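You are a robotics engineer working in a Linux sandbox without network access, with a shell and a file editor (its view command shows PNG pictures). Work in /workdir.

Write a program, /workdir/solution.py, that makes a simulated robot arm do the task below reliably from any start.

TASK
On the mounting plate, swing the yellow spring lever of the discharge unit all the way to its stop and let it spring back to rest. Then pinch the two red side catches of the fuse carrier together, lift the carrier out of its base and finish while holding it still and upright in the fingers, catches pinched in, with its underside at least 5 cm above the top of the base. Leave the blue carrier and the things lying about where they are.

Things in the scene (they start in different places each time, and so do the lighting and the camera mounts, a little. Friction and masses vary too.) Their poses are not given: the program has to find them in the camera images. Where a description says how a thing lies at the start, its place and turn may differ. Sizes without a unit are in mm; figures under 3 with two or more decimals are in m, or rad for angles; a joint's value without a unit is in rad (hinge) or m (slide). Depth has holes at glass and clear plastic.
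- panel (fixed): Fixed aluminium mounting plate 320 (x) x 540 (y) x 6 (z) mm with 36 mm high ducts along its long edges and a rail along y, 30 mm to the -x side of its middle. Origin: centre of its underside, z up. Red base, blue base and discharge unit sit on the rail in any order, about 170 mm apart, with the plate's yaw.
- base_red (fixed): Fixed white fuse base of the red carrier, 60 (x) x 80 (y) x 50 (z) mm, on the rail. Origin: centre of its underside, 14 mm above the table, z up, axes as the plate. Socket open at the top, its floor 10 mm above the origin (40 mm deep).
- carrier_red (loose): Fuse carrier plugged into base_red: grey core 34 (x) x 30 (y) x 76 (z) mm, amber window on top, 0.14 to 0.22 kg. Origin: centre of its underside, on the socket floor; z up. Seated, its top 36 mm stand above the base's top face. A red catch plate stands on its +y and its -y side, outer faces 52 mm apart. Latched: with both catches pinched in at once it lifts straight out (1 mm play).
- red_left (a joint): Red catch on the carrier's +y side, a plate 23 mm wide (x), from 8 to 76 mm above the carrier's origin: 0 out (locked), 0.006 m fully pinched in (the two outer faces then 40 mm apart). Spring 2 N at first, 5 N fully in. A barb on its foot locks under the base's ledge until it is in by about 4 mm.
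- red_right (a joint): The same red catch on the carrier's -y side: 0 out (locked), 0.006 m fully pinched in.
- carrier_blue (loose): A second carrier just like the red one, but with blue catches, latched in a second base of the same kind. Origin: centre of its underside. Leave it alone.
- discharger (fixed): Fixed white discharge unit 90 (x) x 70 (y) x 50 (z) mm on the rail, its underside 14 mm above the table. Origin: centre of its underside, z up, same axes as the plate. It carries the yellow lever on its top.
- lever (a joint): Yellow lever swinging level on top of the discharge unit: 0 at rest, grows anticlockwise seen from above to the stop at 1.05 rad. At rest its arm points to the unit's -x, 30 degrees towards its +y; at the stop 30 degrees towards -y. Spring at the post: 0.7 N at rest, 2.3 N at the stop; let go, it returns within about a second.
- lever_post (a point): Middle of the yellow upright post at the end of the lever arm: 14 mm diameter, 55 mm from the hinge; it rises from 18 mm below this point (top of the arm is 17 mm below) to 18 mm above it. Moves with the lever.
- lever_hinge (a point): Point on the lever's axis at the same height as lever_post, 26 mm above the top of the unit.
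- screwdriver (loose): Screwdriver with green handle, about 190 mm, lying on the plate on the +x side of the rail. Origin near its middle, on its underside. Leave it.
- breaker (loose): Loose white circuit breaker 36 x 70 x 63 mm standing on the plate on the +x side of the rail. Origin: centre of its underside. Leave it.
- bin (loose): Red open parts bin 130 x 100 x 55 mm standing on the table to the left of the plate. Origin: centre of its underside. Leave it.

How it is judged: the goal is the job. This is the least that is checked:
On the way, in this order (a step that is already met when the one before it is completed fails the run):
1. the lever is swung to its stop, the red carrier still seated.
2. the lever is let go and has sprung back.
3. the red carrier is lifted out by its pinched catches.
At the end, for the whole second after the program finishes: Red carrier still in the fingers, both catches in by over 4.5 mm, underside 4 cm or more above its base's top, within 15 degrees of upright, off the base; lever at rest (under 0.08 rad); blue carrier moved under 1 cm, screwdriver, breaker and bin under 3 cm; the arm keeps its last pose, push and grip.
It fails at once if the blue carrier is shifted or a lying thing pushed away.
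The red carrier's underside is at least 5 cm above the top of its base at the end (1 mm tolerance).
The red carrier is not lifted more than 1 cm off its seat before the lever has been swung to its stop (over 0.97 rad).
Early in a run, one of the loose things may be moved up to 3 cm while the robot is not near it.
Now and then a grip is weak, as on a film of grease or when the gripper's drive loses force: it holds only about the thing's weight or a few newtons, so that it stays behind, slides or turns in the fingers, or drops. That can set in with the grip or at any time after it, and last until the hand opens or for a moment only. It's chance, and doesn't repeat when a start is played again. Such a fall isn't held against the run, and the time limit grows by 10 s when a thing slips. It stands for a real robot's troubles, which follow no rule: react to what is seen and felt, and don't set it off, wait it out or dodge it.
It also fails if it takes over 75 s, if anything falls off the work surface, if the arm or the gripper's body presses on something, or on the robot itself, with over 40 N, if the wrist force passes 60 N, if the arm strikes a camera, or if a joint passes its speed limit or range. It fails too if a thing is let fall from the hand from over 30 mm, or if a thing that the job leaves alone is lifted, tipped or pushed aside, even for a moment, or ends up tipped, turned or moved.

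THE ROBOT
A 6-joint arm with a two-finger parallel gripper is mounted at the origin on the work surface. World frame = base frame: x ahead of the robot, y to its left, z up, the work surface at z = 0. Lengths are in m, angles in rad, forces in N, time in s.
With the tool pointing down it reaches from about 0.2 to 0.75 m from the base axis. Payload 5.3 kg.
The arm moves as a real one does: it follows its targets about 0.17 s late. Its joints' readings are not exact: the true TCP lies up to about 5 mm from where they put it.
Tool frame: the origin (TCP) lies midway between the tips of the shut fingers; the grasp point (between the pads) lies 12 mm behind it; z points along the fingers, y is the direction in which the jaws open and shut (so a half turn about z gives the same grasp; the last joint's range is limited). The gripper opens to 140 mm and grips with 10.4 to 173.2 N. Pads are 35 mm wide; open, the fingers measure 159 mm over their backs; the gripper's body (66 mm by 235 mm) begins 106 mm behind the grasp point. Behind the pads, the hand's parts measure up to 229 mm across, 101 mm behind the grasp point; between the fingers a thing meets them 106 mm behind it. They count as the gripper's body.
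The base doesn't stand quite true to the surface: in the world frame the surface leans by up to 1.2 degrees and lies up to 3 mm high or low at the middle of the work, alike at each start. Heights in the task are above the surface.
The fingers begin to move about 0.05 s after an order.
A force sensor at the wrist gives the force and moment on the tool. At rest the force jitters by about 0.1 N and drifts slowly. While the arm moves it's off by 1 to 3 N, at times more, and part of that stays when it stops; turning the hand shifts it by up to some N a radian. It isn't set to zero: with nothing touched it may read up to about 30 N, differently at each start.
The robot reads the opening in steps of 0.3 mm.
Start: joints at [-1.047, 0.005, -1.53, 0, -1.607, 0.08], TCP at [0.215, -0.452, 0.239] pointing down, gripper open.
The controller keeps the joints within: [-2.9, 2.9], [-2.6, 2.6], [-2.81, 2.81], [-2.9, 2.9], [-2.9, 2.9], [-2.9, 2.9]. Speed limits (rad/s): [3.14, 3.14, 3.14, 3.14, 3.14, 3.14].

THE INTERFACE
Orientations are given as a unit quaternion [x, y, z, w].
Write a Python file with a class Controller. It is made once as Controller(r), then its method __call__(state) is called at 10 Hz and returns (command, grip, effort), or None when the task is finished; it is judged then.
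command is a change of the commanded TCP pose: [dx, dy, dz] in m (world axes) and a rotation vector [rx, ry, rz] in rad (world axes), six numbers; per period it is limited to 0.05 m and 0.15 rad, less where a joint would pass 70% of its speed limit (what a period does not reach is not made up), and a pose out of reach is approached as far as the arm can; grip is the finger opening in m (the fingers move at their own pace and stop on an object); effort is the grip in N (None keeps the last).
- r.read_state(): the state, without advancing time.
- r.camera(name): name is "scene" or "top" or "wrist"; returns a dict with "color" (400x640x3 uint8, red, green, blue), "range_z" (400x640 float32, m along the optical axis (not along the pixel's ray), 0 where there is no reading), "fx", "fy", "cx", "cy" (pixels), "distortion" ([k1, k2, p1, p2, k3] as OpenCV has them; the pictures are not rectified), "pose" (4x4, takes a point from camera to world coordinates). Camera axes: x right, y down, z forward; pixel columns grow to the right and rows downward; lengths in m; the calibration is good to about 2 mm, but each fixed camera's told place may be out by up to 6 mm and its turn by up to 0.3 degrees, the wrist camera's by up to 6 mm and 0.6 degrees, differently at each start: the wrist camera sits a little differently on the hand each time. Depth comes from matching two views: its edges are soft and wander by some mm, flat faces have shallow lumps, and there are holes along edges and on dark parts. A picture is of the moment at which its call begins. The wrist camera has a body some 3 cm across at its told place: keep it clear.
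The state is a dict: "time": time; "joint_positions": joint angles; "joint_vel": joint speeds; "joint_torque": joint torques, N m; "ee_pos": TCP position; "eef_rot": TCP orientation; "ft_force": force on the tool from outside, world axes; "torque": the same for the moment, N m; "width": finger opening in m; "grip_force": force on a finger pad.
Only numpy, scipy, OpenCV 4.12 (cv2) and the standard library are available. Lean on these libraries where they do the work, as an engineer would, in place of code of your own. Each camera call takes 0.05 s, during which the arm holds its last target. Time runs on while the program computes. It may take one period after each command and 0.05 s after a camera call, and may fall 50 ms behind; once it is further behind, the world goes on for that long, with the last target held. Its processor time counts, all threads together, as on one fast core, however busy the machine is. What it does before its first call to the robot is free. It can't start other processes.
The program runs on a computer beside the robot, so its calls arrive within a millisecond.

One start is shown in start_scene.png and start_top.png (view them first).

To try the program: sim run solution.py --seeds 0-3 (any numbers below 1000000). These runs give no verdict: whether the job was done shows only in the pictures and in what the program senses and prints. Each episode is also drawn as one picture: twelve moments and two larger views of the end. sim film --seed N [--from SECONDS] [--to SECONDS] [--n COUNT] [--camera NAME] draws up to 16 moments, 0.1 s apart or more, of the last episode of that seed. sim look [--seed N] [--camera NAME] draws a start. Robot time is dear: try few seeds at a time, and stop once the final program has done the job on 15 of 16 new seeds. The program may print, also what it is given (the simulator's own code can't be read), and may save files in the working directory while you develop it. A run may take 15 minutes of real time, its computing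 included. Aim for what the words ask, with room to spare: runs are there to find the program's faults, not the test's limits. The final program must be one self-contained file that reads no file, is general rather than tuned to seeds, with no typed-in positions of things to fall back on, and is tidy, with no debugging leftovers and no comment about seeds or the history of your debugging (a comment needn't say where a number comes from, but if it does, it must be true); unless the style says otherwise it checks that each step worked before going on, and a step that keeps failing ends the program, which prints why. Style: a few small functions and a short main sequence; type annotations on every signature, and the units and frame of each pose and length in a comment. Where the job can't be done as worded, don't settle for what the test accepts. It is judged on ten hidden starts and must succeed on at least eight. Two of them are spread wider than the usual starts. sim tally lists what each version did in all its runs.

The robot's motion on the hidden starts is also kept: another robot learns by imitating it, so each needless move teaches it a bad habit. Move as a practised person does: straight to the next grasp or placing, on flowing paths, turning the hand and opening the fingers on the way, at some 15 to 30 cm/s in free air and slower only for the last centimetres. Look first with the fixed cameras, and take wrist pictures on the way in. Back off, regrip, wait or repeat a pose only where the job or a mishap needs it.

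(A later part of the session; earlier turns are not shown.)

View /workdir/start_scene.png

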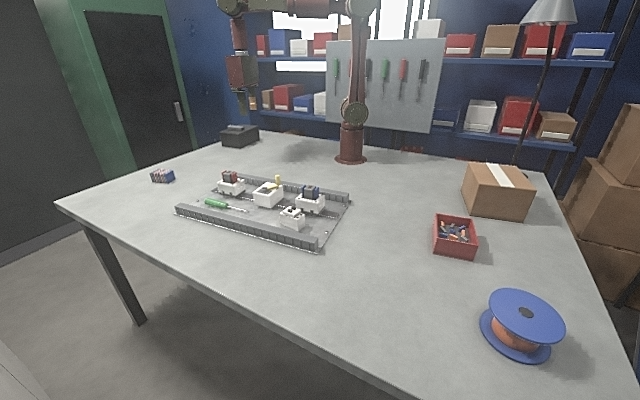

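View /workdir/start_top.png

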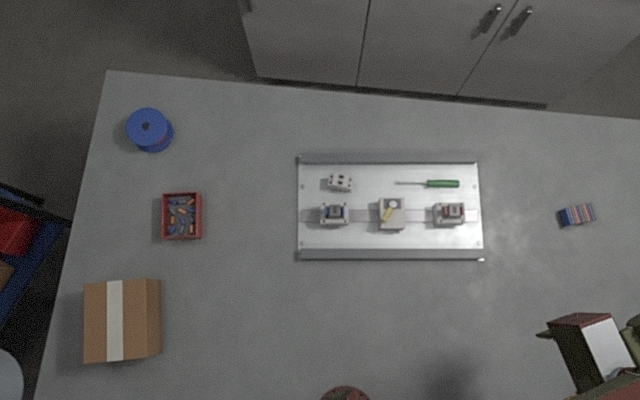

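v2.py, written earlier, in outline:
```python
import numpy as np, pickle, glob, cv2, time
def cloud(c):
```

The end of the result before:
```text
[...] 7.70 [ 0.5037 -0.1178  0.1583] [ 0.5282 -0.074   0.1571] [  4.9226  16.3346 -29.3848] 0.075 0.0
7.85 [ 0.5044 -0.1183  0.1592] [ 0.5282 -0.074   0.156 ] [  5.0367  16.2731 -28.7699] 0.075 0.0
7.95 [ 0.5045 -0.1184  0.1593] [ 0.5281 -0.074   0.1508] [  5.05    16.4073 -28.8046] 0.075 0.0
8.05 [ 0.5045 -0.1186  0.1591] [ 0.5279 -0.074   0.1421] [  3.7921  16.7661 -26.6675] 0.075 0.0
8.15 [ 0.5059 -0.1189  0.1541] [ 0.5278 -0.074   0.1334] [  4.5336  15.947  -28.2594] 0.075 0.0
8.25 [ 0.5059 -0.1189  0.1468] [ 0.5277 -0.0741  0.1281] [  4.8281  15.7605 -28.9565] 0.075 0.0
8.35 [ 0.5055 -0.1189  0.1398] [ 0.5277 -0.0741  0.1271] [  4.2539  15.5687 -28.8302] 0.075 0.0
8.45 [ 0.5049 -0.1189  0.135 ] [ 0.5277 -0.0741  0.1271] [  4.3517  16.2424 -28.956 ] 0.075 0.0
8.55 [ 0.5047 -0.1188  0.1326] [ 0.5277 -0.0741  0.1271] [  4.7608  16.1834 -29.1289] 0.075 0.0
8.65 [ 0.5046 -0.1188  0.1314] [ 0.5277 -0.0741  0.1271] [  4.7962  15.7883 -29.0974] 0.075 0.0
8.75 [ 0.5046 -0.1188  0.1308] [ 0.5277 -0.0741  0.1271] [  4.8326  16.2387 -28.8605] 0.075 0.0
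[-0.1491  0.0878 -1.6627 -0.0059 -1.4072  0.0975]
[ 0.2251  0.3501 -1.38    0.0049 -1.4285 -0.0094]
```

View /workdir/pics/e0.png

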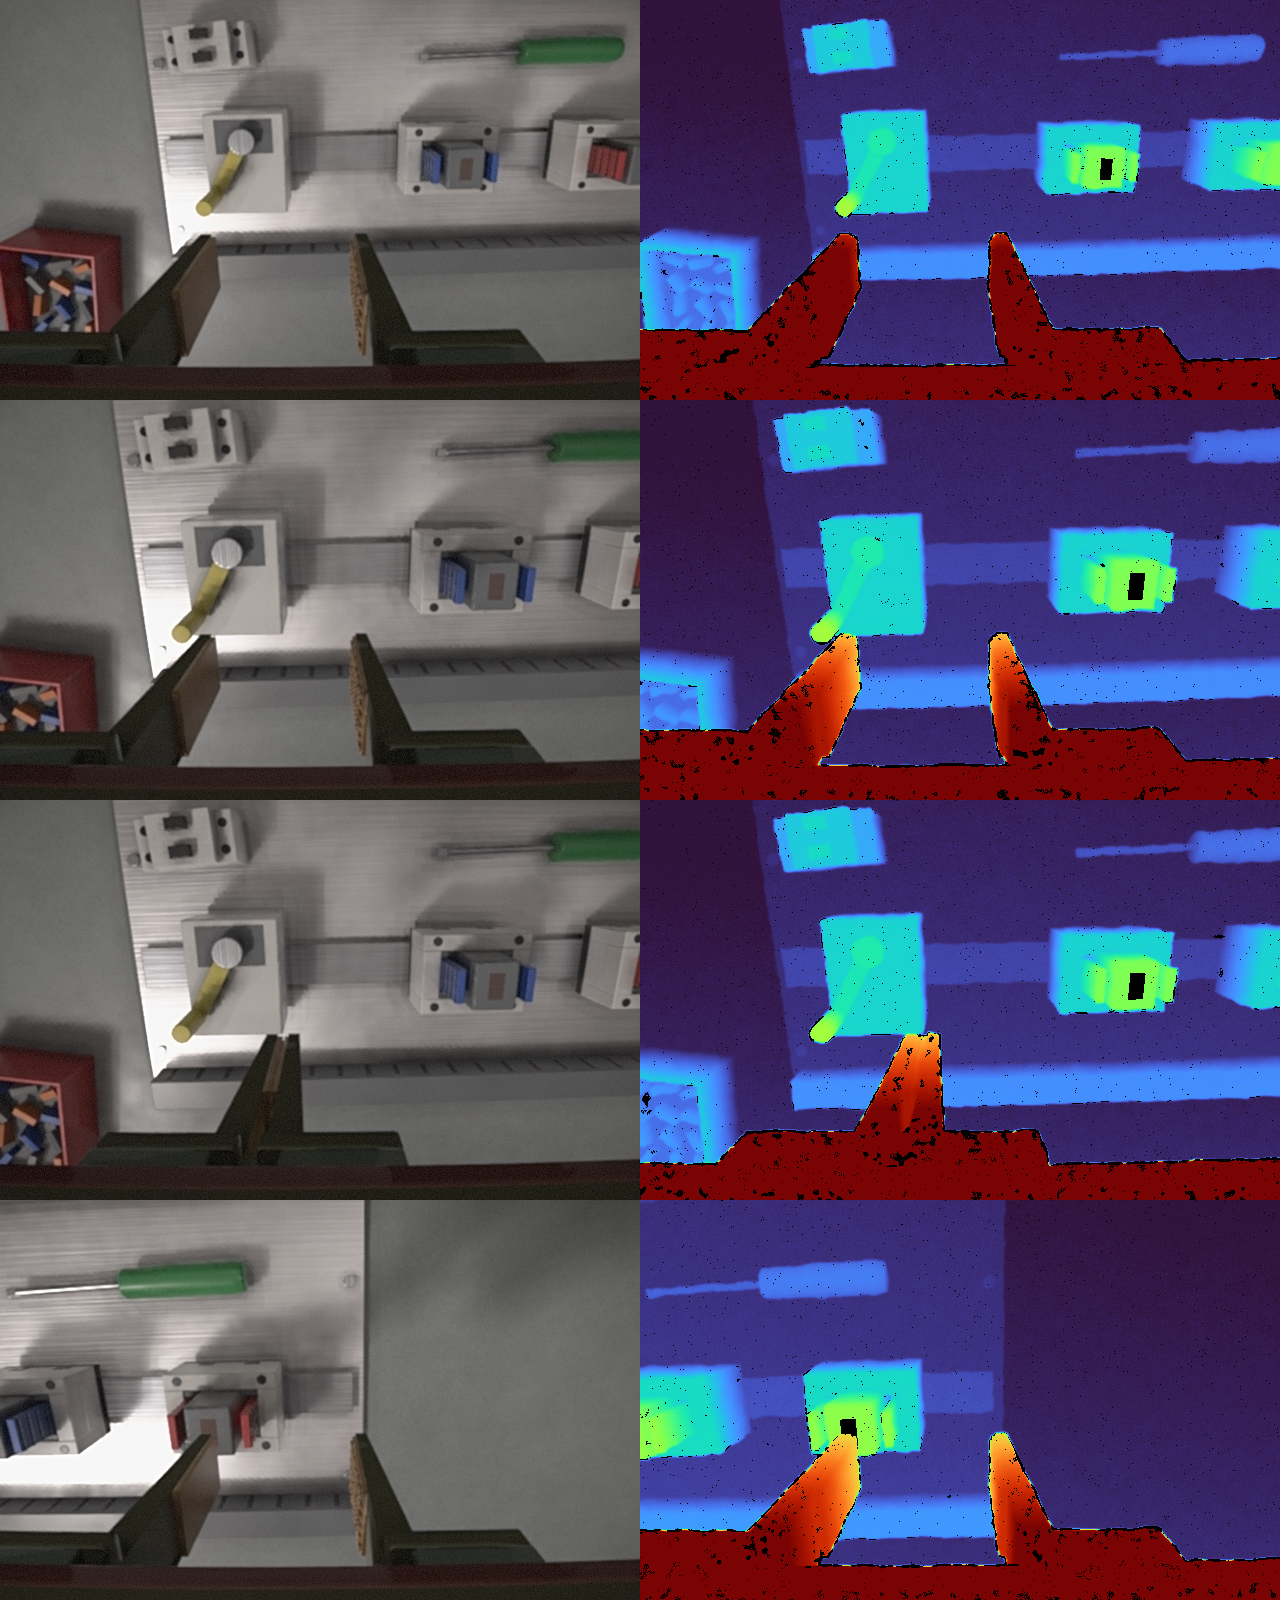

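```bash
cd /workdir; cat > v4.py <<'E'
import numpy as np, pickle, glob, cv2,sys
from scipy.spatial.transform import Rotation as R
np.set_printoptions(precision=4, suppress=True,linewidth=200)
from v2 import cloud
items=[]
for f in sorted(glob.glob('data/g*.pkl'))[:3]:
    d=pickle.load(open(f,'rb'));items.append((d['st'],d['wrist']))
for f in sorted(glob.glob('data/e*.pkl')):
    log,pics=pickle.load(open(f,'rb'));items.append(pics[2])
rows=[]
for st,c in items:
    P=R.from_quat(st['eef_rot']).inv().apply((cloud(c)-st['ee_pos']).reshape(-1,3))*1000
    col=c['color'].reshape(-1,3)[:,::-1]
    m=(P[:,2]<20)&(P[:,2]>-70)&(abs(P[:,1])<100)&(abs(P[:,0])<40);P=P[m];col=np.clip(col[m]*2.,0,255)
    S=4
    def pl(a,b,ra,rb):
        im=np.full(((rb[1]-rb[0])*S,(ra[1]-ra[0])*S,3),255,'u1')
        for g in range(-100,101,10):
            k=(200,200,200) if g else (0,0,255)
            cv2.line(im,((g-ra[0])*S,0),((g-ra[0])*S,9999),k);cv2.line(im,(0,(g-rb[0])*S),(9999,(g-rb[0])*S),k)
        im[((b-rb[0])*S).astype(int),((a-ra[0])*S).astype(int)]=col;return im
    rows.append(np.hstack([pl(P[:,1],P[:,2],(-100,100),(-70,20)),pl(P[:,0],P[:,2],(-40,40),(-70,20)),pl(P[:,1],P[:,0],(-100,100),(-45,45))]))
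cv2.imwrite('pics/a.png',np.vstack(rows))
log,pics=pickle.load(open(sorted(glob.glob('data/e*.pkl'))[1],'rb'))
cv2.imwrite('pics/b.png',cv2.resize(np.vstack([pics[i][1]['color'][100:380,130:450,::-1] for i in (3,6)]),None,fx=3,fy=3,interpolation=cv2.INTER_CUBIC))
E
python3 v4.py
```

View /workdir/pics/a.png

View /workdir/pics/b.png

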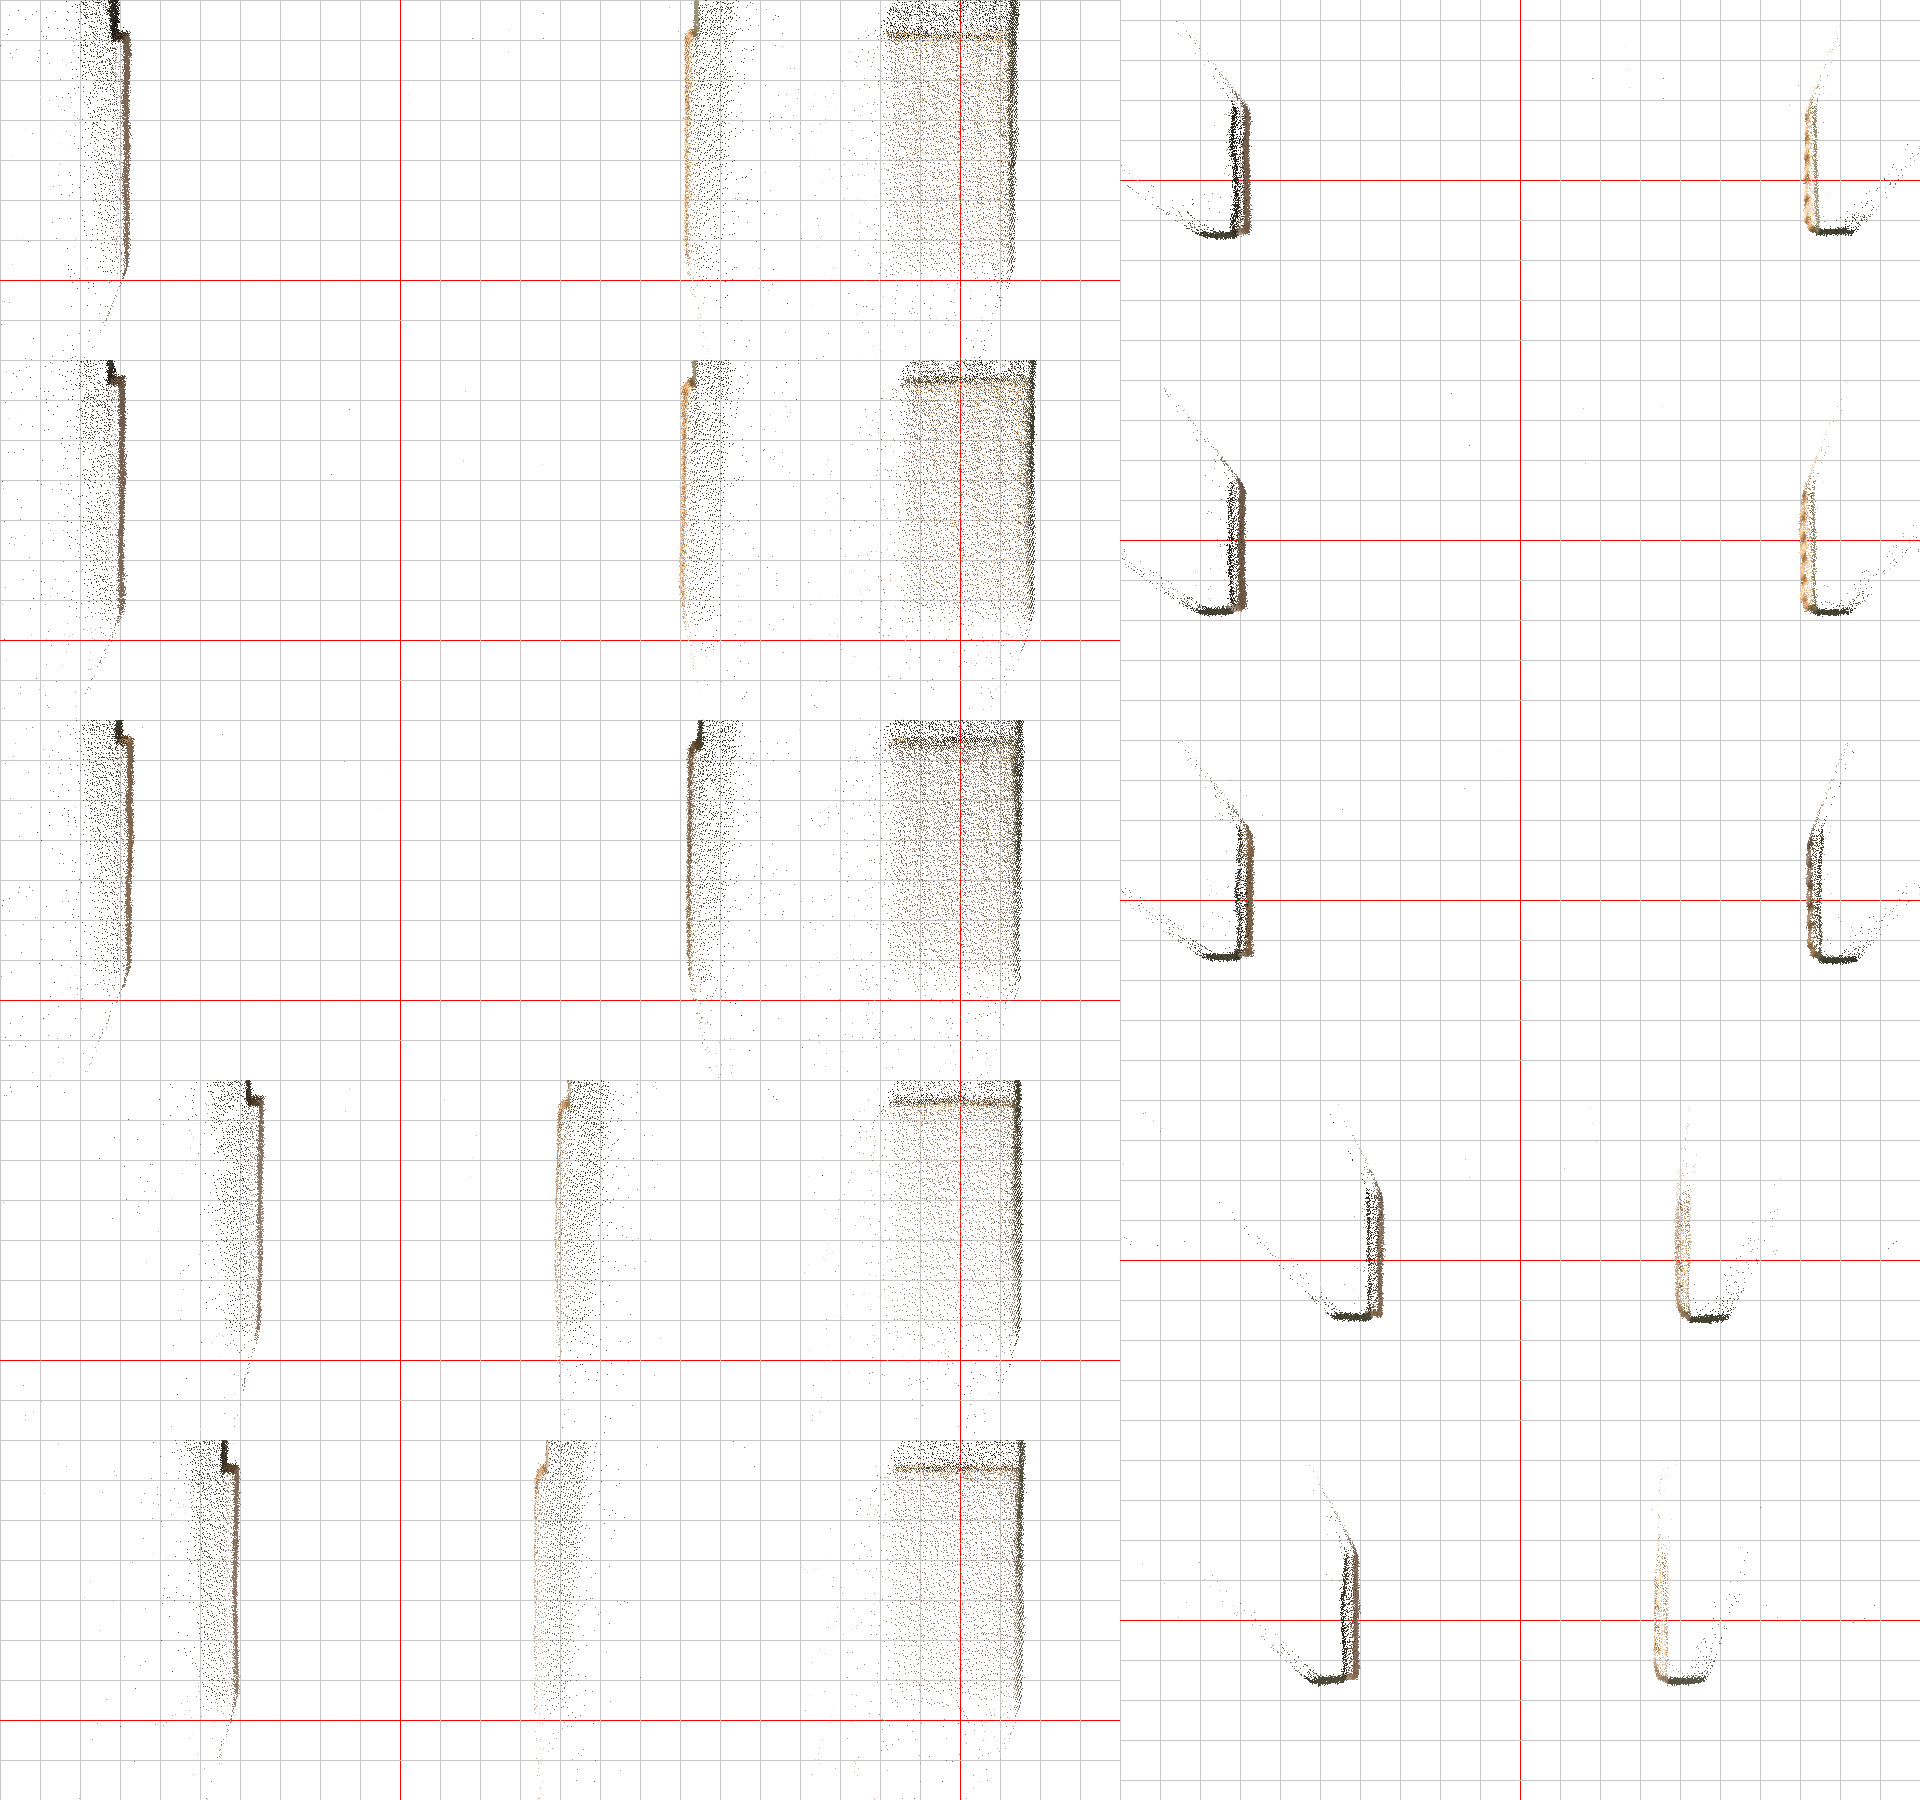

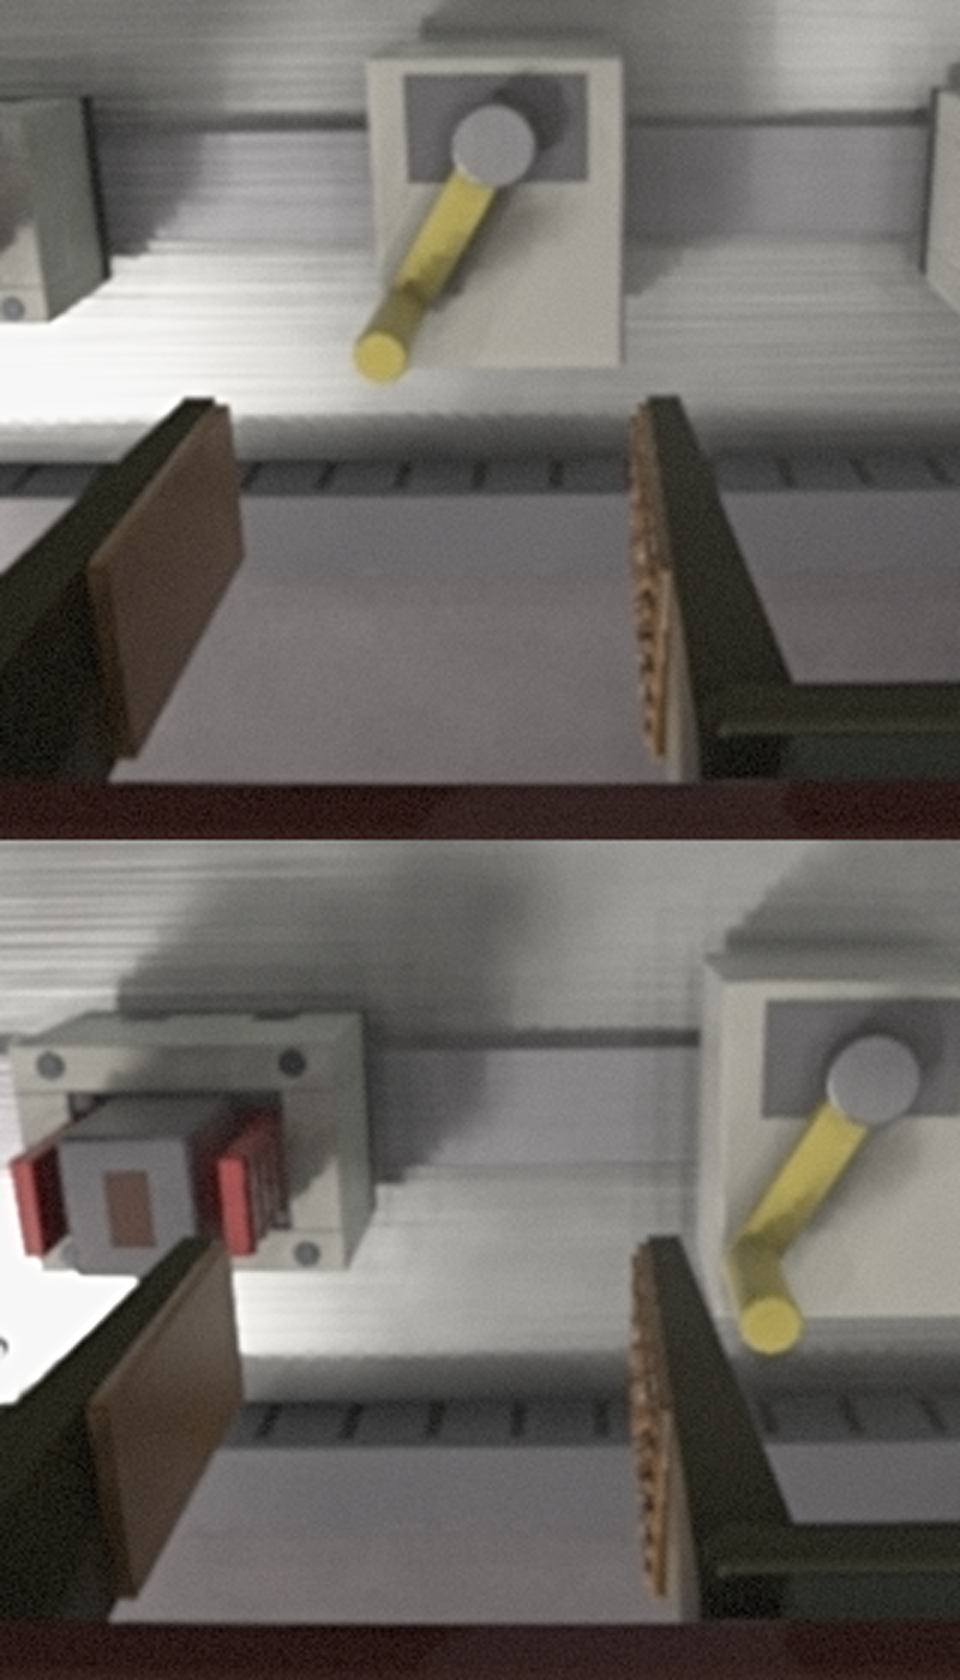

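```bash
cd /workdir; cat > v5.py <<'E'
import numpy as np, pickle, glob, cv2,sys
from scipy.spatial.transform import Rotation as R
np.set_printoptions(precision=2, suppress=True,linewidth=200)
from v2 import cloud
for f in sorted(glob.glob('data/g*.pkl')):
    d=pickle.load(open(f,'rb'));st,c=d['st'],d['wrist']
    P=R.from_quat(st['eef_rot']).inv().apply((cloud(c)-st['ee_pos']).reshape(-1,3))*1000
    o=[]
    for s in(-1,1):
        F=P[(abs(P[:,1]-s*70)<20)&(abs(P[:,0])<30)&(P[:,2]>-80)&(P[:,2]<10)]
        mid=F[(F[:,2]>-50)&(F[:,2]<-10)]
        y=np.median(mid[abs(mid[:,0])<7,1])
        fr=mid[(s*(mid[:,1]-y)>3)&(s*(mid[:,1]-y)<7)&(mid[:,0]>0)];x=np.median(fr[:,0])
        pad=F[(abs(F[:,1]-y)<1)&(abs(F[:,0])<9)]
        rear=F[(s*(F[:,1]-y)<1.5)&(s*(F[:,1]-y)>-1)&(F[:,2]<np.percentile(pad[:,2],1)+1.5)]
        o+=[x,y,np.percentile(pad[:,2],1),np.percentile(F[abs(F[:,1]-y)<.7,2],99),*np.percentile(rear[:,0],[2,98])]
    print(np.array(o),(o[1]+o[7])/2,o[7]-o[1])
for f in sorted(glob.glob('data/e*.pkl')):
    log,pics=pickle.load(open(f,'rb'))
    for st,c in pics[1:]:
        P=cloud(c)*1000;r,g,b=c['color'].astype(float).transpose(2,0,1);t=r+g+b+1
        Y=P[((g-b)/t>.09)&((r-g)/t<.06)&(P[...,2]>60)&(P[...,2]<130)]
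        Rr=P[((r-g)/t>.18)&(P[...,2]>70)&(P[...,2]<118)]
        s='%.2f '%st['time']+str(st['ee_pos']*1000)
        if len(Y)>50:
            top=np.percentile(Y[:,2],95);s+=' post %s %d'%(Y[Y[:,2]>top-3].mean(0),len(Y))
        if len(Rr)>50:
            top=np.percentile(Rr[:,2],90);s+=' red %s %d'%(Rr[Rr[:,2]>top-3].mean(0),len(Rr))
        print(s)
E
python3 v5.py
```

```text
[ 13.6587 -68.4987 -61.5193  -2.9551 -17.2055  12.7202  12.8692  71.6432 -61.5454  -5.0842 -18.0479  11.6344] 1.5722544135998575 140.14198625248326
[ 17.5727 -69.6773 -65.5032  -7.3589 -12.8482  17.1115  18.027   70.7662 -63.8654  -6.3069 -12.5704  16.4678] 0.5444538217580757 140.44357783942098
[ 14.3113 -67.6699 -65.4807  -7.9001 -16.272   12.7611  14.9224  72.1927 -63.5646  -7.3469 -16.1109  13.3729] 2.261434272852057 139.86257160047708
[ 14.8063 -73.7636 -63.6476  -5.3139 -16.1398  13.4636  15.2613  66.4913 -61.5468  -5.1657 -14.4951  14.2627] -3.6361929701437603 140.25490748809153
[ 22.2193 -67.9086 -59.7438  -1.8795  -5.1785  21.065   21.7958  72.1214 -59.6345  -2.7903  -6.8686  19.2325] 2.1063989471024627 140.0300046239194
[ 18.2236 -69.2873 -58.6677  -0.1576 -10.1552  17.0117  18.9873  70.8541 -57.3407  -1.3872  -9.9484  16.7601] 0.783400534256721 140.14141982444914
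1.70 [430.1437 -38.1459 214.6027] red [520.3903 -68.6099 103.0996] 529
3.05 [563.6159 214.357  198.2372] post [578.9734 281.4024 109.9618] 938 red [528.2798 -49.4481  99.6109] 904
3.50 [563.6668 214.815  190.5011] post [579.2195 281.3645 109.9953] 978 red [528.2457 -49.4423  99.6905] 949
4.35 [562.583  214.5796 143.3114] post [579.3475 280.5251 110.0101] 1361
5.60 [562.4334 214.7145 143.1534] post [579.3572 280.5395 109.9723] 1371
6.65 [532.2399  36.251  150.7783] red [521.3469 -74.4289 101.9858] 791
7.70 [ 503.6522 -117.7988  158.2923] red [520.9737 -70.7293 104.0715] 798
8.75 [ 504.5548 -118.8097  130.7598] red [520.0523 -75.7038 104.0983] 927
1.70 [ 475.4036 -209.1485  207.7728] post [618.5265 -43.4108 108.6419] 1642
3.05 [628.6632 -70.7624 186.9575] post [619.0817 -46.4843 107.9279] 1034 red [609.4639  96.1399 100.1248] 747
3.50 [628.87   -70.6125 179.3946] post [619.4561 -46.5479 107.874 ] 1108 red [609.3706  96.9522 100.3388] 781
4.35 [627.7782 -70.5413 132.1914] post [619.5372 -46.6339 108.1708] 1525 red [612.9738  80.6193  99.9291] 931
5.60 [627.7053 -70.5724 132.0554] post [621.1185 -46.4322 109.4356] 1459 red [613.1163  80.2954  99.9304] 945
6.65 [622.9628  22.73   140.0386] post [620.0212 -45.4734 107.3367] 1490 red [612.1829  92.8606  99.7264] 783
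7.70 [612.9843 101.0376 149.0428] post [620.3896 -45.5451 106.9051] 1611 red [610.7752  99.9823  99.1694] 419
8.75 [612.185  101.2518 117.5737] post [620.9071 -43.9768 106.9713] 2063 red [610.9896  99.2108  99.4494] 525
```

```bash
cd /workdir; cat > solution.py <<'E'
"""Swing the discharge lever, then pinch the red fuse carrier and lift it out.

Units are m, rad, N and s. The plate frame has the mounting plate's axes and its origin on
the table under the red carrier, so its z is the height above the table. A pose is the TCP's
position followed by a rotation vector, both in the plate frame; a zero rotation vector
means fingers pointing straight down and closing along the rail.
"""
from collections import deque
from typing import Any, Generator, Optional

import cv2
import numpy as np
from scipy.spatial.transform import Rotation

Array = np.ndarray
Order = tuple[Array, float, float]  # pose change (world axes), opening (m), effort (N)
Steps = Generator[Order, None, Any]

PERIOD = 0.1  # s
DOWN = Rotation.from_euler("x", np.pi)  # tool axes in the plate frame at zero rotation
UP = np.array([0.0, 0.0, 1.0])

# Heights above the table, m
BASE_TOP, CARRIER_TOP, POST_TOP = 0.064, 0.100, 0.108
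# Sizes of the things, m
CARRIER_HEIGHT, PINCHED_WIDTH = 0.076, 0.040
POST_RADIUS, POST_TRAVEL = 0.007, 0.055
# Finger landmarks in the tool frame, m: x of the face next to the camera, z of the pads' rear edge
FINGER_FRONT, PAD_REAR = 0.0175, -0.062

OPENING = 0.070  # m, between the pads for the lever and on the way to the catches
GRIP_DEPTH = 0.028  # m, fingertips below the carrier's top
END_CLEARANCE = 0.065  # m, carrier's underside above the base's top at the end
FAST, NEAR, CREEP = 0.28, 0.10, 0.015  # m/s
SOFT_GRIP, FIRM_GRIP = 15.0, 45.0  # N


class Failure(Exception):
    """A step that cannot be completed."""


def points(picture: dict, mask: Array) -> Array:
    """World points (N x 3, m) of the masked pixels that have a depth."""
    rows, cols = np.nonzero(mask & (picture["range_z"] > 0))
    if not len(rows):
        return np.empty((0, 3))
    matrix = np.array([[picture["fx"], 0, picture["cx"]], [0, picture["fy"], picture["cy"]], [0, 0, 1]])
    pixels = np.c_[cols, rows].astype(float)[:, None]
    rays = cv2.undistortPoints(pixels, matrix, picture["distortion"])[:, 0]
    local = np.c_[rays, np.ones(len(rays))] * picture["range_z"][rows, cols, None]
    return local @ picture["pose"][:3, :3].T + picture["pose"][:3, 3]


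def pixels_of(picture: dict, colour: str) -> Array:
    """Mask of the "red", "blue" or "yellow" pixels, whatever their brightness."""
    red, green, blue = cv2.split(picture["color"].astype(np.float32))
    total = red + green + blue + 15
    if colour == "red":
        return (red - np.maximum(green, blue) > 0.09 * total) & (green - blue < 0.05 * total)
    if colour == "blue":
        return blue - np.maximum(red, green) > 0.05 * total
    return (green - blue > 0.07 * total) & (red - green < 0.06 * total)


def every(step: int) -> Array:
    """Mask of every step-th pixel of every step-th row."""
    mask = np.zeros((400, 640), bool)
    mask[::step, ::step] = True
    return mask


def inside(cloud: Array, centre: Any, half_size: Any) -> Array:
    """The points of a cloud within an axis-aligned box (m, all in one frame)."""
    return cloud[np.all(np.abs(cloud - centre) < half_size, axis=1)]


def fit_table(cloud: Array) -> Array:
    """The table as z = a x + b y + c: (a, b, c) from world points (m)."""
    cloud = inside(cloud, (0.45, 0, 0), (0.45, 0.7, 0.03))
    basis, keep = np.c_[cloud[:, :2], np.ones(len(cloud))], slice(None)
    for tolerance in (0.01, 0.006, 0.004, 0.004):
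        plane = np.linalg.lstsq(basis[keep], cloud[keep, 2], rcond=None)[0]
        keep = np.abs(basis @ plane - cloud[:, 2]) < tolerance
    return plane


def clumps(cloud: Array) -> list[Array]:
    """Centres of the carrier-sized clumps that stand above the bases; z of the cloud is height (m)."""
    cloud, centres = inside(cloud, (0.5, 0, 0.098), (0.45, 0.7, 0.022)), []
    while len(cloud):
        near = np.linalg.norm(cloud[:, :2] - cloud[0, :2], axis=1) < 0.075
        if near.sum() >= 3:
            centres.append(cloud[near].mean(axis=0))
        cloud = cloud[~near]
    return centres


def survey(picture: dict) -> tuple[Array, Rotation, Array]:
    """From the top camera: the plate frame's origin and axes (world) and the post's top (plate), m."""
    cloud = points(picture, every(3))
    plane = fit_table(cloud)
    normal = np.r_[-plane[:2], 1] / np.hypot(1, np.hypot(*plane[:2]))
    level = Rotation.align_vectors(normal, UP)[0]
    found = [clumps(level.inv().apply(points(picture, pixels_of(picture, colour)) - plane[2] * UP))
             for colour in ("red", "blue", "yellow")]

    best = (0.05, None, None, None)
    for red in found[0]:
        for blue in found[1]:
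            rail = (blue - red)[:2] * np.sign(blue[1] - red[1])
            turn = Rotation.from_euler("z", np.arctan2(-rail[0], rail[1]))
            for post in found[2]:
                x, y, _ = turn.inv().apply(post - red)
                places = np.sort([0, turn.inv().apply(blue - red)[1], y - POST_TRAVEL / 2])
                misfit = np.abs(np.r_[np.diff(places) - 0.17, x + 0.03]).max()
                if misfit < best[0]:
                    best = (misfit, red, post, turn)
    _, red, post, turn = best
    if red is None:
        raise Failure("no row of red carrier, blue carrier and lever in the top picture")

    origin = level.apply(red * (1, 1, 0)) + plane[2] * UP
    duct = inside((level * turn).inv().apply(cloud - origin), (-0.115, 0, 0.042), (0.05, 0.45, 0.01))
    along = cv2.fitLine(duct[:, :2].astype(np.float32), cv2.DIST_HUBER, 0, 0.01, 0.01).ravel()
    turn = turn * Rotation.from_euler("z", np.arctan(-along[0] / along[1]))
    return origin, level * turn, np.r_[turn.inv().apply(post - red)[:2], POST_TOP]


def camera_error(picture: dict, state: dict) -> Array:
    """How far the wrist camera misplaces the open fingers (tool frame, m)."""
    near = points(picture, picture["range_z"] < 0.25)
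    cloud = Rotation.from_quat(state["eef_rot"]).inv().apply(near - state["ee_pos"])
    errors = []
    for side in (-1, 1):
        pad_y = side * state["width"] / 2
        y = np.median(inside(cloud, (0, pad_y, -0.03), (0.007, 0.02, 0.02))[:, 1])
        x = np.median(inside(cloud, (0.015, y + side * 0.005, -0.03), (0.015, 0.002, 0.02))[:, 0])
        z = np.percentile(inside(cloud, (0, y, -0.04), (0.009, 0.001, 0.04))[:, 2], 1)
        errors.append((x - FINGER_FRONT, y - pad_y, z - PAD_REAR))
    return np.mean(errors, axis=0)


class Robot:
    """Smooth motion and sensing in the plate frame."""

    def __init__(self, link: Any, origin: Array, axes: Rotation) -> None:
        self.link, self.origin, self.axes = link, origin, axes  # plate frame in the world, m
        self.opening, self.effort = OPENING, SOFT_GRIP
        self.camera_error = camera_error(link.camera("wrist"), self.state)  # tool frame, m
        turn = axes.inv() * Rotation.from_quat(self.state["eef_rot"]) * DOWN.inv()
        self.sent = np.r_[self.position, turn.as_rotvec()]  # pose last commanded
        self.leads = deque([self.sent] * 4, maxlen=4)  # poses whose running mean is commanded

    @property
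    def state(self) -> dict:
        return self.link.read_state()

    @property
    def position(self) -> Array:
        """Measured TCP (plate frame, m)."""
        return self.axes.inv().apply(self.state["ee_pos"] - self.origin)

    @property
    def force(self) -> Array:
        """Wrist force with its unknown offset (plate axes, N)."""
        return self.axes.inv().apply(self.state["ft_force"])

    def see(self, picture: dict, mask: Array) -> Array:
        """Masked pixels of a wrist picture as points (plate frame, m)."""
        hand = self.axes * Rotation.from_rotvec(self.sent[3:]) * DOWN
        return (points(picture, mask) - hand.apply(self.camera_error) - self.origin) @ self.axes.as_matrix()

    def step(self, lead: Optional[Array] = None) -> Order:
        """One period towards a leading pose; averaging rounds the corners and ramps the speed."""
        self.leads.append(self.leads[-1] if lead is None else lead)
        old, self.sent = self.sent, np.mean(self.leads, axis=0)
        turn = Rotation.from_rotvec(self.sent[3:]) * Rotation.from_rotvec(old[3:]).inv()
        change = self.axes.apply([self.sent[:3] - old[:3], turn.as_rotvec()])
        return change.ravel(), self.opening, self.effort

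    def go(self, goal: Array, speed: float, yaw: float = 0.0) -> Steps:
        """Lead the TCP to a point (plate frame, m; m/s; rad); the next move blends in."""
        start, end = self.leads[-1], np.r_[goal, 0, 0, yaw]
        seconds = max(np.linalg.norm(end[:3] - start[:3]) / speed, np.linalg.norm(end[3:] - start[3:]))
        for lead in np.linspace(start, end, max(1, round(seconds / PERIOD)) + 1)[1:]:
            yield self.step(lead)

    def hold(self, seconds: float) -> Steps:
        """Let the move under way run out."""
        for _ in range(round(seconds / PERIOD)):
            yield self.step()

    def halt(self, shift: Any = 0.0) -> None:
        """Drop the rest of the move under way, and offset the target at once (plate axes, m)."""
        self.leads.extend([np.r_[self.sent[:3] + shift, self.sent[3:]]] * self.leads.maxlen)


def see_lever(robot: Robot, post: Array) -> tuple[Array, float]:
    """The post's top (plate frame, m) and the lever's angle (rad), near a rough rest place."""
    picture = robot.link.camera("wrist")
    mask = cv2.erode(pixels_of(picture, "yellow").astype(np.uint8), np.ones((3, 3))) > 0
    lever = inside(robot.see(picture, mask), post + (0.02, -0.027, -0.018), (0.05, 0.06, 0.035))
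    if len(lever) < 50:
        raise Failure("the lever is not in the wrist picture")
    top = lever[lever[:, 2] > np.percentile(lever[:, 2], 97) - 0.003].mean(axis=0)
    along = cv2.fitLine(lever[:, :2].astype(np.float32) * 1000, cv2.DIST_HUBER, 0, 0.01, 0.01).ravel()
    return top, np.arctan(along[1] / along[0]) + np.pi / 6


def see_carrier(robot: Robot, guess: Array) -> Array:
    """The middle of the red carrier's top (plate frame, m), near a guess."""
    picture = robot.link.camera("wrist")
    cloud = inside(robot.see(picture, every(2)), guess, (0.04, 0.05, 0.02))
    top = cloud[cloud[:, 2] > np.percentile(cloud[:, 2], 90) - 0.003]
    return np.percentile(top, (2, 98), axis=0).mean(axis=0)


def main(link: Any) -> Steps:
    origin, axes, post = survey(link.camera("top"))
    robot = Robot(link, origin, axes)
    link.robot = robot
    print("cam", robot.camera_error, "post", post)
    beside = np.array([-0.004, POST_RADIUS + 0.009 - OPENING / 2, 0])
    yield from robot.go(post + beside + 0.045 * UP, FAST)
    post, angle = see_lever(robot, post)
    print(post, angle)
    yield from robot.go(post + beside + 0.02 * UP, 0.15)
    yield from robot.go(post + beside - 0.022 * UP, NEAR)
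    stop = post + beside - (0, 0.009 + POST_TRAVEL, 0.022)
    yield robot.step()
    yield from robot.go(stop + (0, 0.005, 0), NEAR)
    rest = robot.force
    for order in robot.go(stop - (0, 0.008, 0), CREEP):
        if (robot.force - rest)[1] > 10:
            break
        yield order
    print("stop", stop, robot.position, see_lever(robot, post))
    yield from robot.go(stop + (0, 0.002, 0.05), 0.15)
    carrier = CARRIER_TOP * UP
    for order in robot.go(carrier + 0.04 * UP, FAST):
        yield order
    print(robot.state["time"], see_lever(robot, post))
    carrier = see_carrier(robot, carrier)
    print(carrier)
    yield from robot.go(carrier + 0.015 * UP, NEAR)
    yield from robot.hold(0.1)
    carrier = see_carrier(robot, carrier)
    print(carrier)
    yield from robot.go(carrier - GRIP_DEPTH * UP, NEAR)
    yield from robot.hold(0.5)
    print(see_carrier(robot, carrier))
    robot.opening = 0.03
    yield from robot.hold(0.7)
    robot.effort = FIRM_GRIP
    yield from robot.hold(0.3)
    link.camera("wrist")
    yield from robot.go(carrier - GRIP_DEPTH * UP + 0.04 * UP, 0.08)
    link.camera("wrist")
    yield from robot.go(carrier - GRIP_DEPTH * UP + 0.105 * UP, 0.15)
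    yield from robot.hold(0.7)
    link.camera("wrist")


class Controller:
    def __init__(self, r: Any) -> None:
        self.steps = main(r)

    def __call__(self, state: dict) -> Optional[Order]:
        try:
            return next(self.steps, None)
        except Failure as reason:
            print(f"Stopped: {reason}")
            return None
E
cat > wrap.txt <<'E'

import pickle, time as _t
np.set_printoptions(precision=4, suppress=True, linewidth=200)
class _Link:
    def __init__(s,r): s.r=r; s.pics=[]; s.robot=None
    def read_state(s): return s.r.read_state()
    def camera(s,n):
        st=s.r.read_state(); c=s.r.camera(n); s.pics.append((n,st,c)); return c
_C=Controller
_ri=Robot.__init__
def _init(s,link,*a):
    _ri(s,link,*a); link.robot=s
Robot.__init__=_init
class Controller:
    def __init__(s,r): s.l=_Link(r); s.c=_C(s.l); s.log=[]
    def __call__(s,st):
        rb=s.l.robot
        if rb: s.log.append((st['time'],rb.position,rb.sent[:3].copy(),rb.force,st['width'],st['grip_force'],rb.opening,rb.effort,st['torque']))
        o=s.c(st)
        if 'HOOK' in globals() and o is not None: o=HOOK(s,st,o)
        if o is None:
            rb=s.l.robot; f='/workdir/data/r%d.pkl'%(_t.time()*1000%1e9); print('log',f)
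            pickle.dump((s.log,s.l.pics,rb and (rb.origin,rb.axes,rb.camera_error)),open(f,'wb'))
        return o
E
cat > show.py <<'E'
import pickle,sys,numpy as np,cv2
np.set_printoptions(precision=1, suppress=True, linewidth=200,floatmode='fixed')
log,pics,fr=pickle.load(open(sys.argv[1],'rb'));t0=float(sys.argv[2]) if len(sys.argv)>2 else 0
f0=log[0][3]
for t,p,s,f,w,g,o,e,tq in log:
    if t>=t0: print('%.2f'%t,p*1000,s*1000,'F',f-f0,'w %.1f g %.1f'%(w*1000,g),round(o*1000),e)
ims=[cv2.putText(c['color'][...,::-1].copy(),'%.2f'%st['time'],(5,20),0,.7,(0,255,0),2) for n,st,c in pics if st['time']>=t0][:15]
while len(ims)%3: ims.append(ims[0]*0)
cv2.imwrite('pics/a.png',np.vstack([np.hstack(ims[i:i+3]) for i in range(0,len(ims),3)]))
E
cat > t_survey.py <<'E'
import pickle,glob,time,numpy as np, solution as S
np.set_printoptions(precision=4, suppress=True)
for f in sorted(glob.glob('data/g*.pkl')):
    d=pickle.load(open(f,'rb'));t=time.time();o,a,p=S.survey(d['top']);t1=time.time();e=S.camera_error(d['wrist'],d['st'])
    print(o,a.as_euler('xyz',degrees=True),p,e,t1-t,time.time()-t1)
E
python3 t_survey.py && cat solution.py wrap.txt > dev.py && sim run dev.py --seeds 0-1
```

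```text
[0.5458 0.1534 0.0056] [ -0.3966   0.8766 -11.4701] [-0.0265 -0.3031  0.108 ] [-0.0042  0.0016  0.0005] 0.06085658073425293 0.017042875289916992
[ 0.5386 -0.0768  0.0102] [-0.405   1.1186  2.1713] [-0.024   0.1986  0.108 ] [ 0.0003  0.0005 -0.0027] 0.04869413375854492 0.017482757568359375
[ 0.526  -0.0776  0.007 ] [ -0.4082   1.0051 -14.0276] [-0.0254  0.3595  0.108 ] [-0.0029  0.0023 -0.0025] 0.04483389854431152 0.01301717758178711
[ 0.6137  0.0943 -0.0036] [ 0.2731  1.0998 12.5373] [-0.0228 -0.1392  0.108 ] [-0.0025 -0.0036 -0.0006] 0.051073551177978516 0.014345884323120117
[ 0.5414  0.0939 -0.0084] [-0.3158  1.0758 -5.5447] [-0.0236 -0.1406  0.108 ] [0.0045 0.0021 0.0023] 0.04552149772644043 0.019779205322265625
[ 0.5475 -0.2208 -0.0025] [ -0.5294   1.0497 -12.8833] [-0.0209  0.1866  0.108 ] [0.0011 0.0008 0.004 ] 0.05816292762756348 0.019593238830566406
seed 0: ran (7.95 s)
  peaks (forces smoothed over 0.04 s; joint_speed as a share of its limit): {'wrist_N': 34.51, 'joint_speed': 0.22}
  printed:
    cam [-0.0031  0.0023 -0.0027] post [-0.0242  0.36    0.108 ]
    [-0.0338  0.3623  0.1025] 0.056448102
    stop [-0.0378  0.2793  0.0805] [-0.037   0.2786  0.0815] (array([-0.0198,  0.3185,  0.113 ]), np.float32(1.173641))
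    Stopped: the lever is not in the wrist picture
    log /workdir/data/r216538762.pkl
seed 1: ran (10.85 s)
  peaks (forces smoothed over 0.04 s; joint_speed as a share of its limit): {'wrist_N': 34.54, 'joint_speed': 0.19}
  printed:
    cam [-0.0025 -0.0037 -0.0007] post [-0.0248 -0.1389  0.108 ]
    [-0.025  -0.142   0.1113] 0.080417395
    stop [-0.029  -0.225   0.0893] [-0.027  -0.2267  0.0898] (array([-0.01  , -0.1864,  0.1217]), np.float32(1.1889144))
    5.4 (array([-0.0176, -0.1451,  0.115 ]), np.float32(0.0042327642))
    [-0.0024 -0.0004  0.1035]
    [-0.0024  0.0006  0.1035]
    [-0.0021 -0.0002  0.1182]
    log /workdir/data/r216547546.pkl
seed 0 drawn, picture: /workdir/pics/film_10_0.png
seed 1 drawn, picture: /workdir/pics/film_10_1.png
2 run
```

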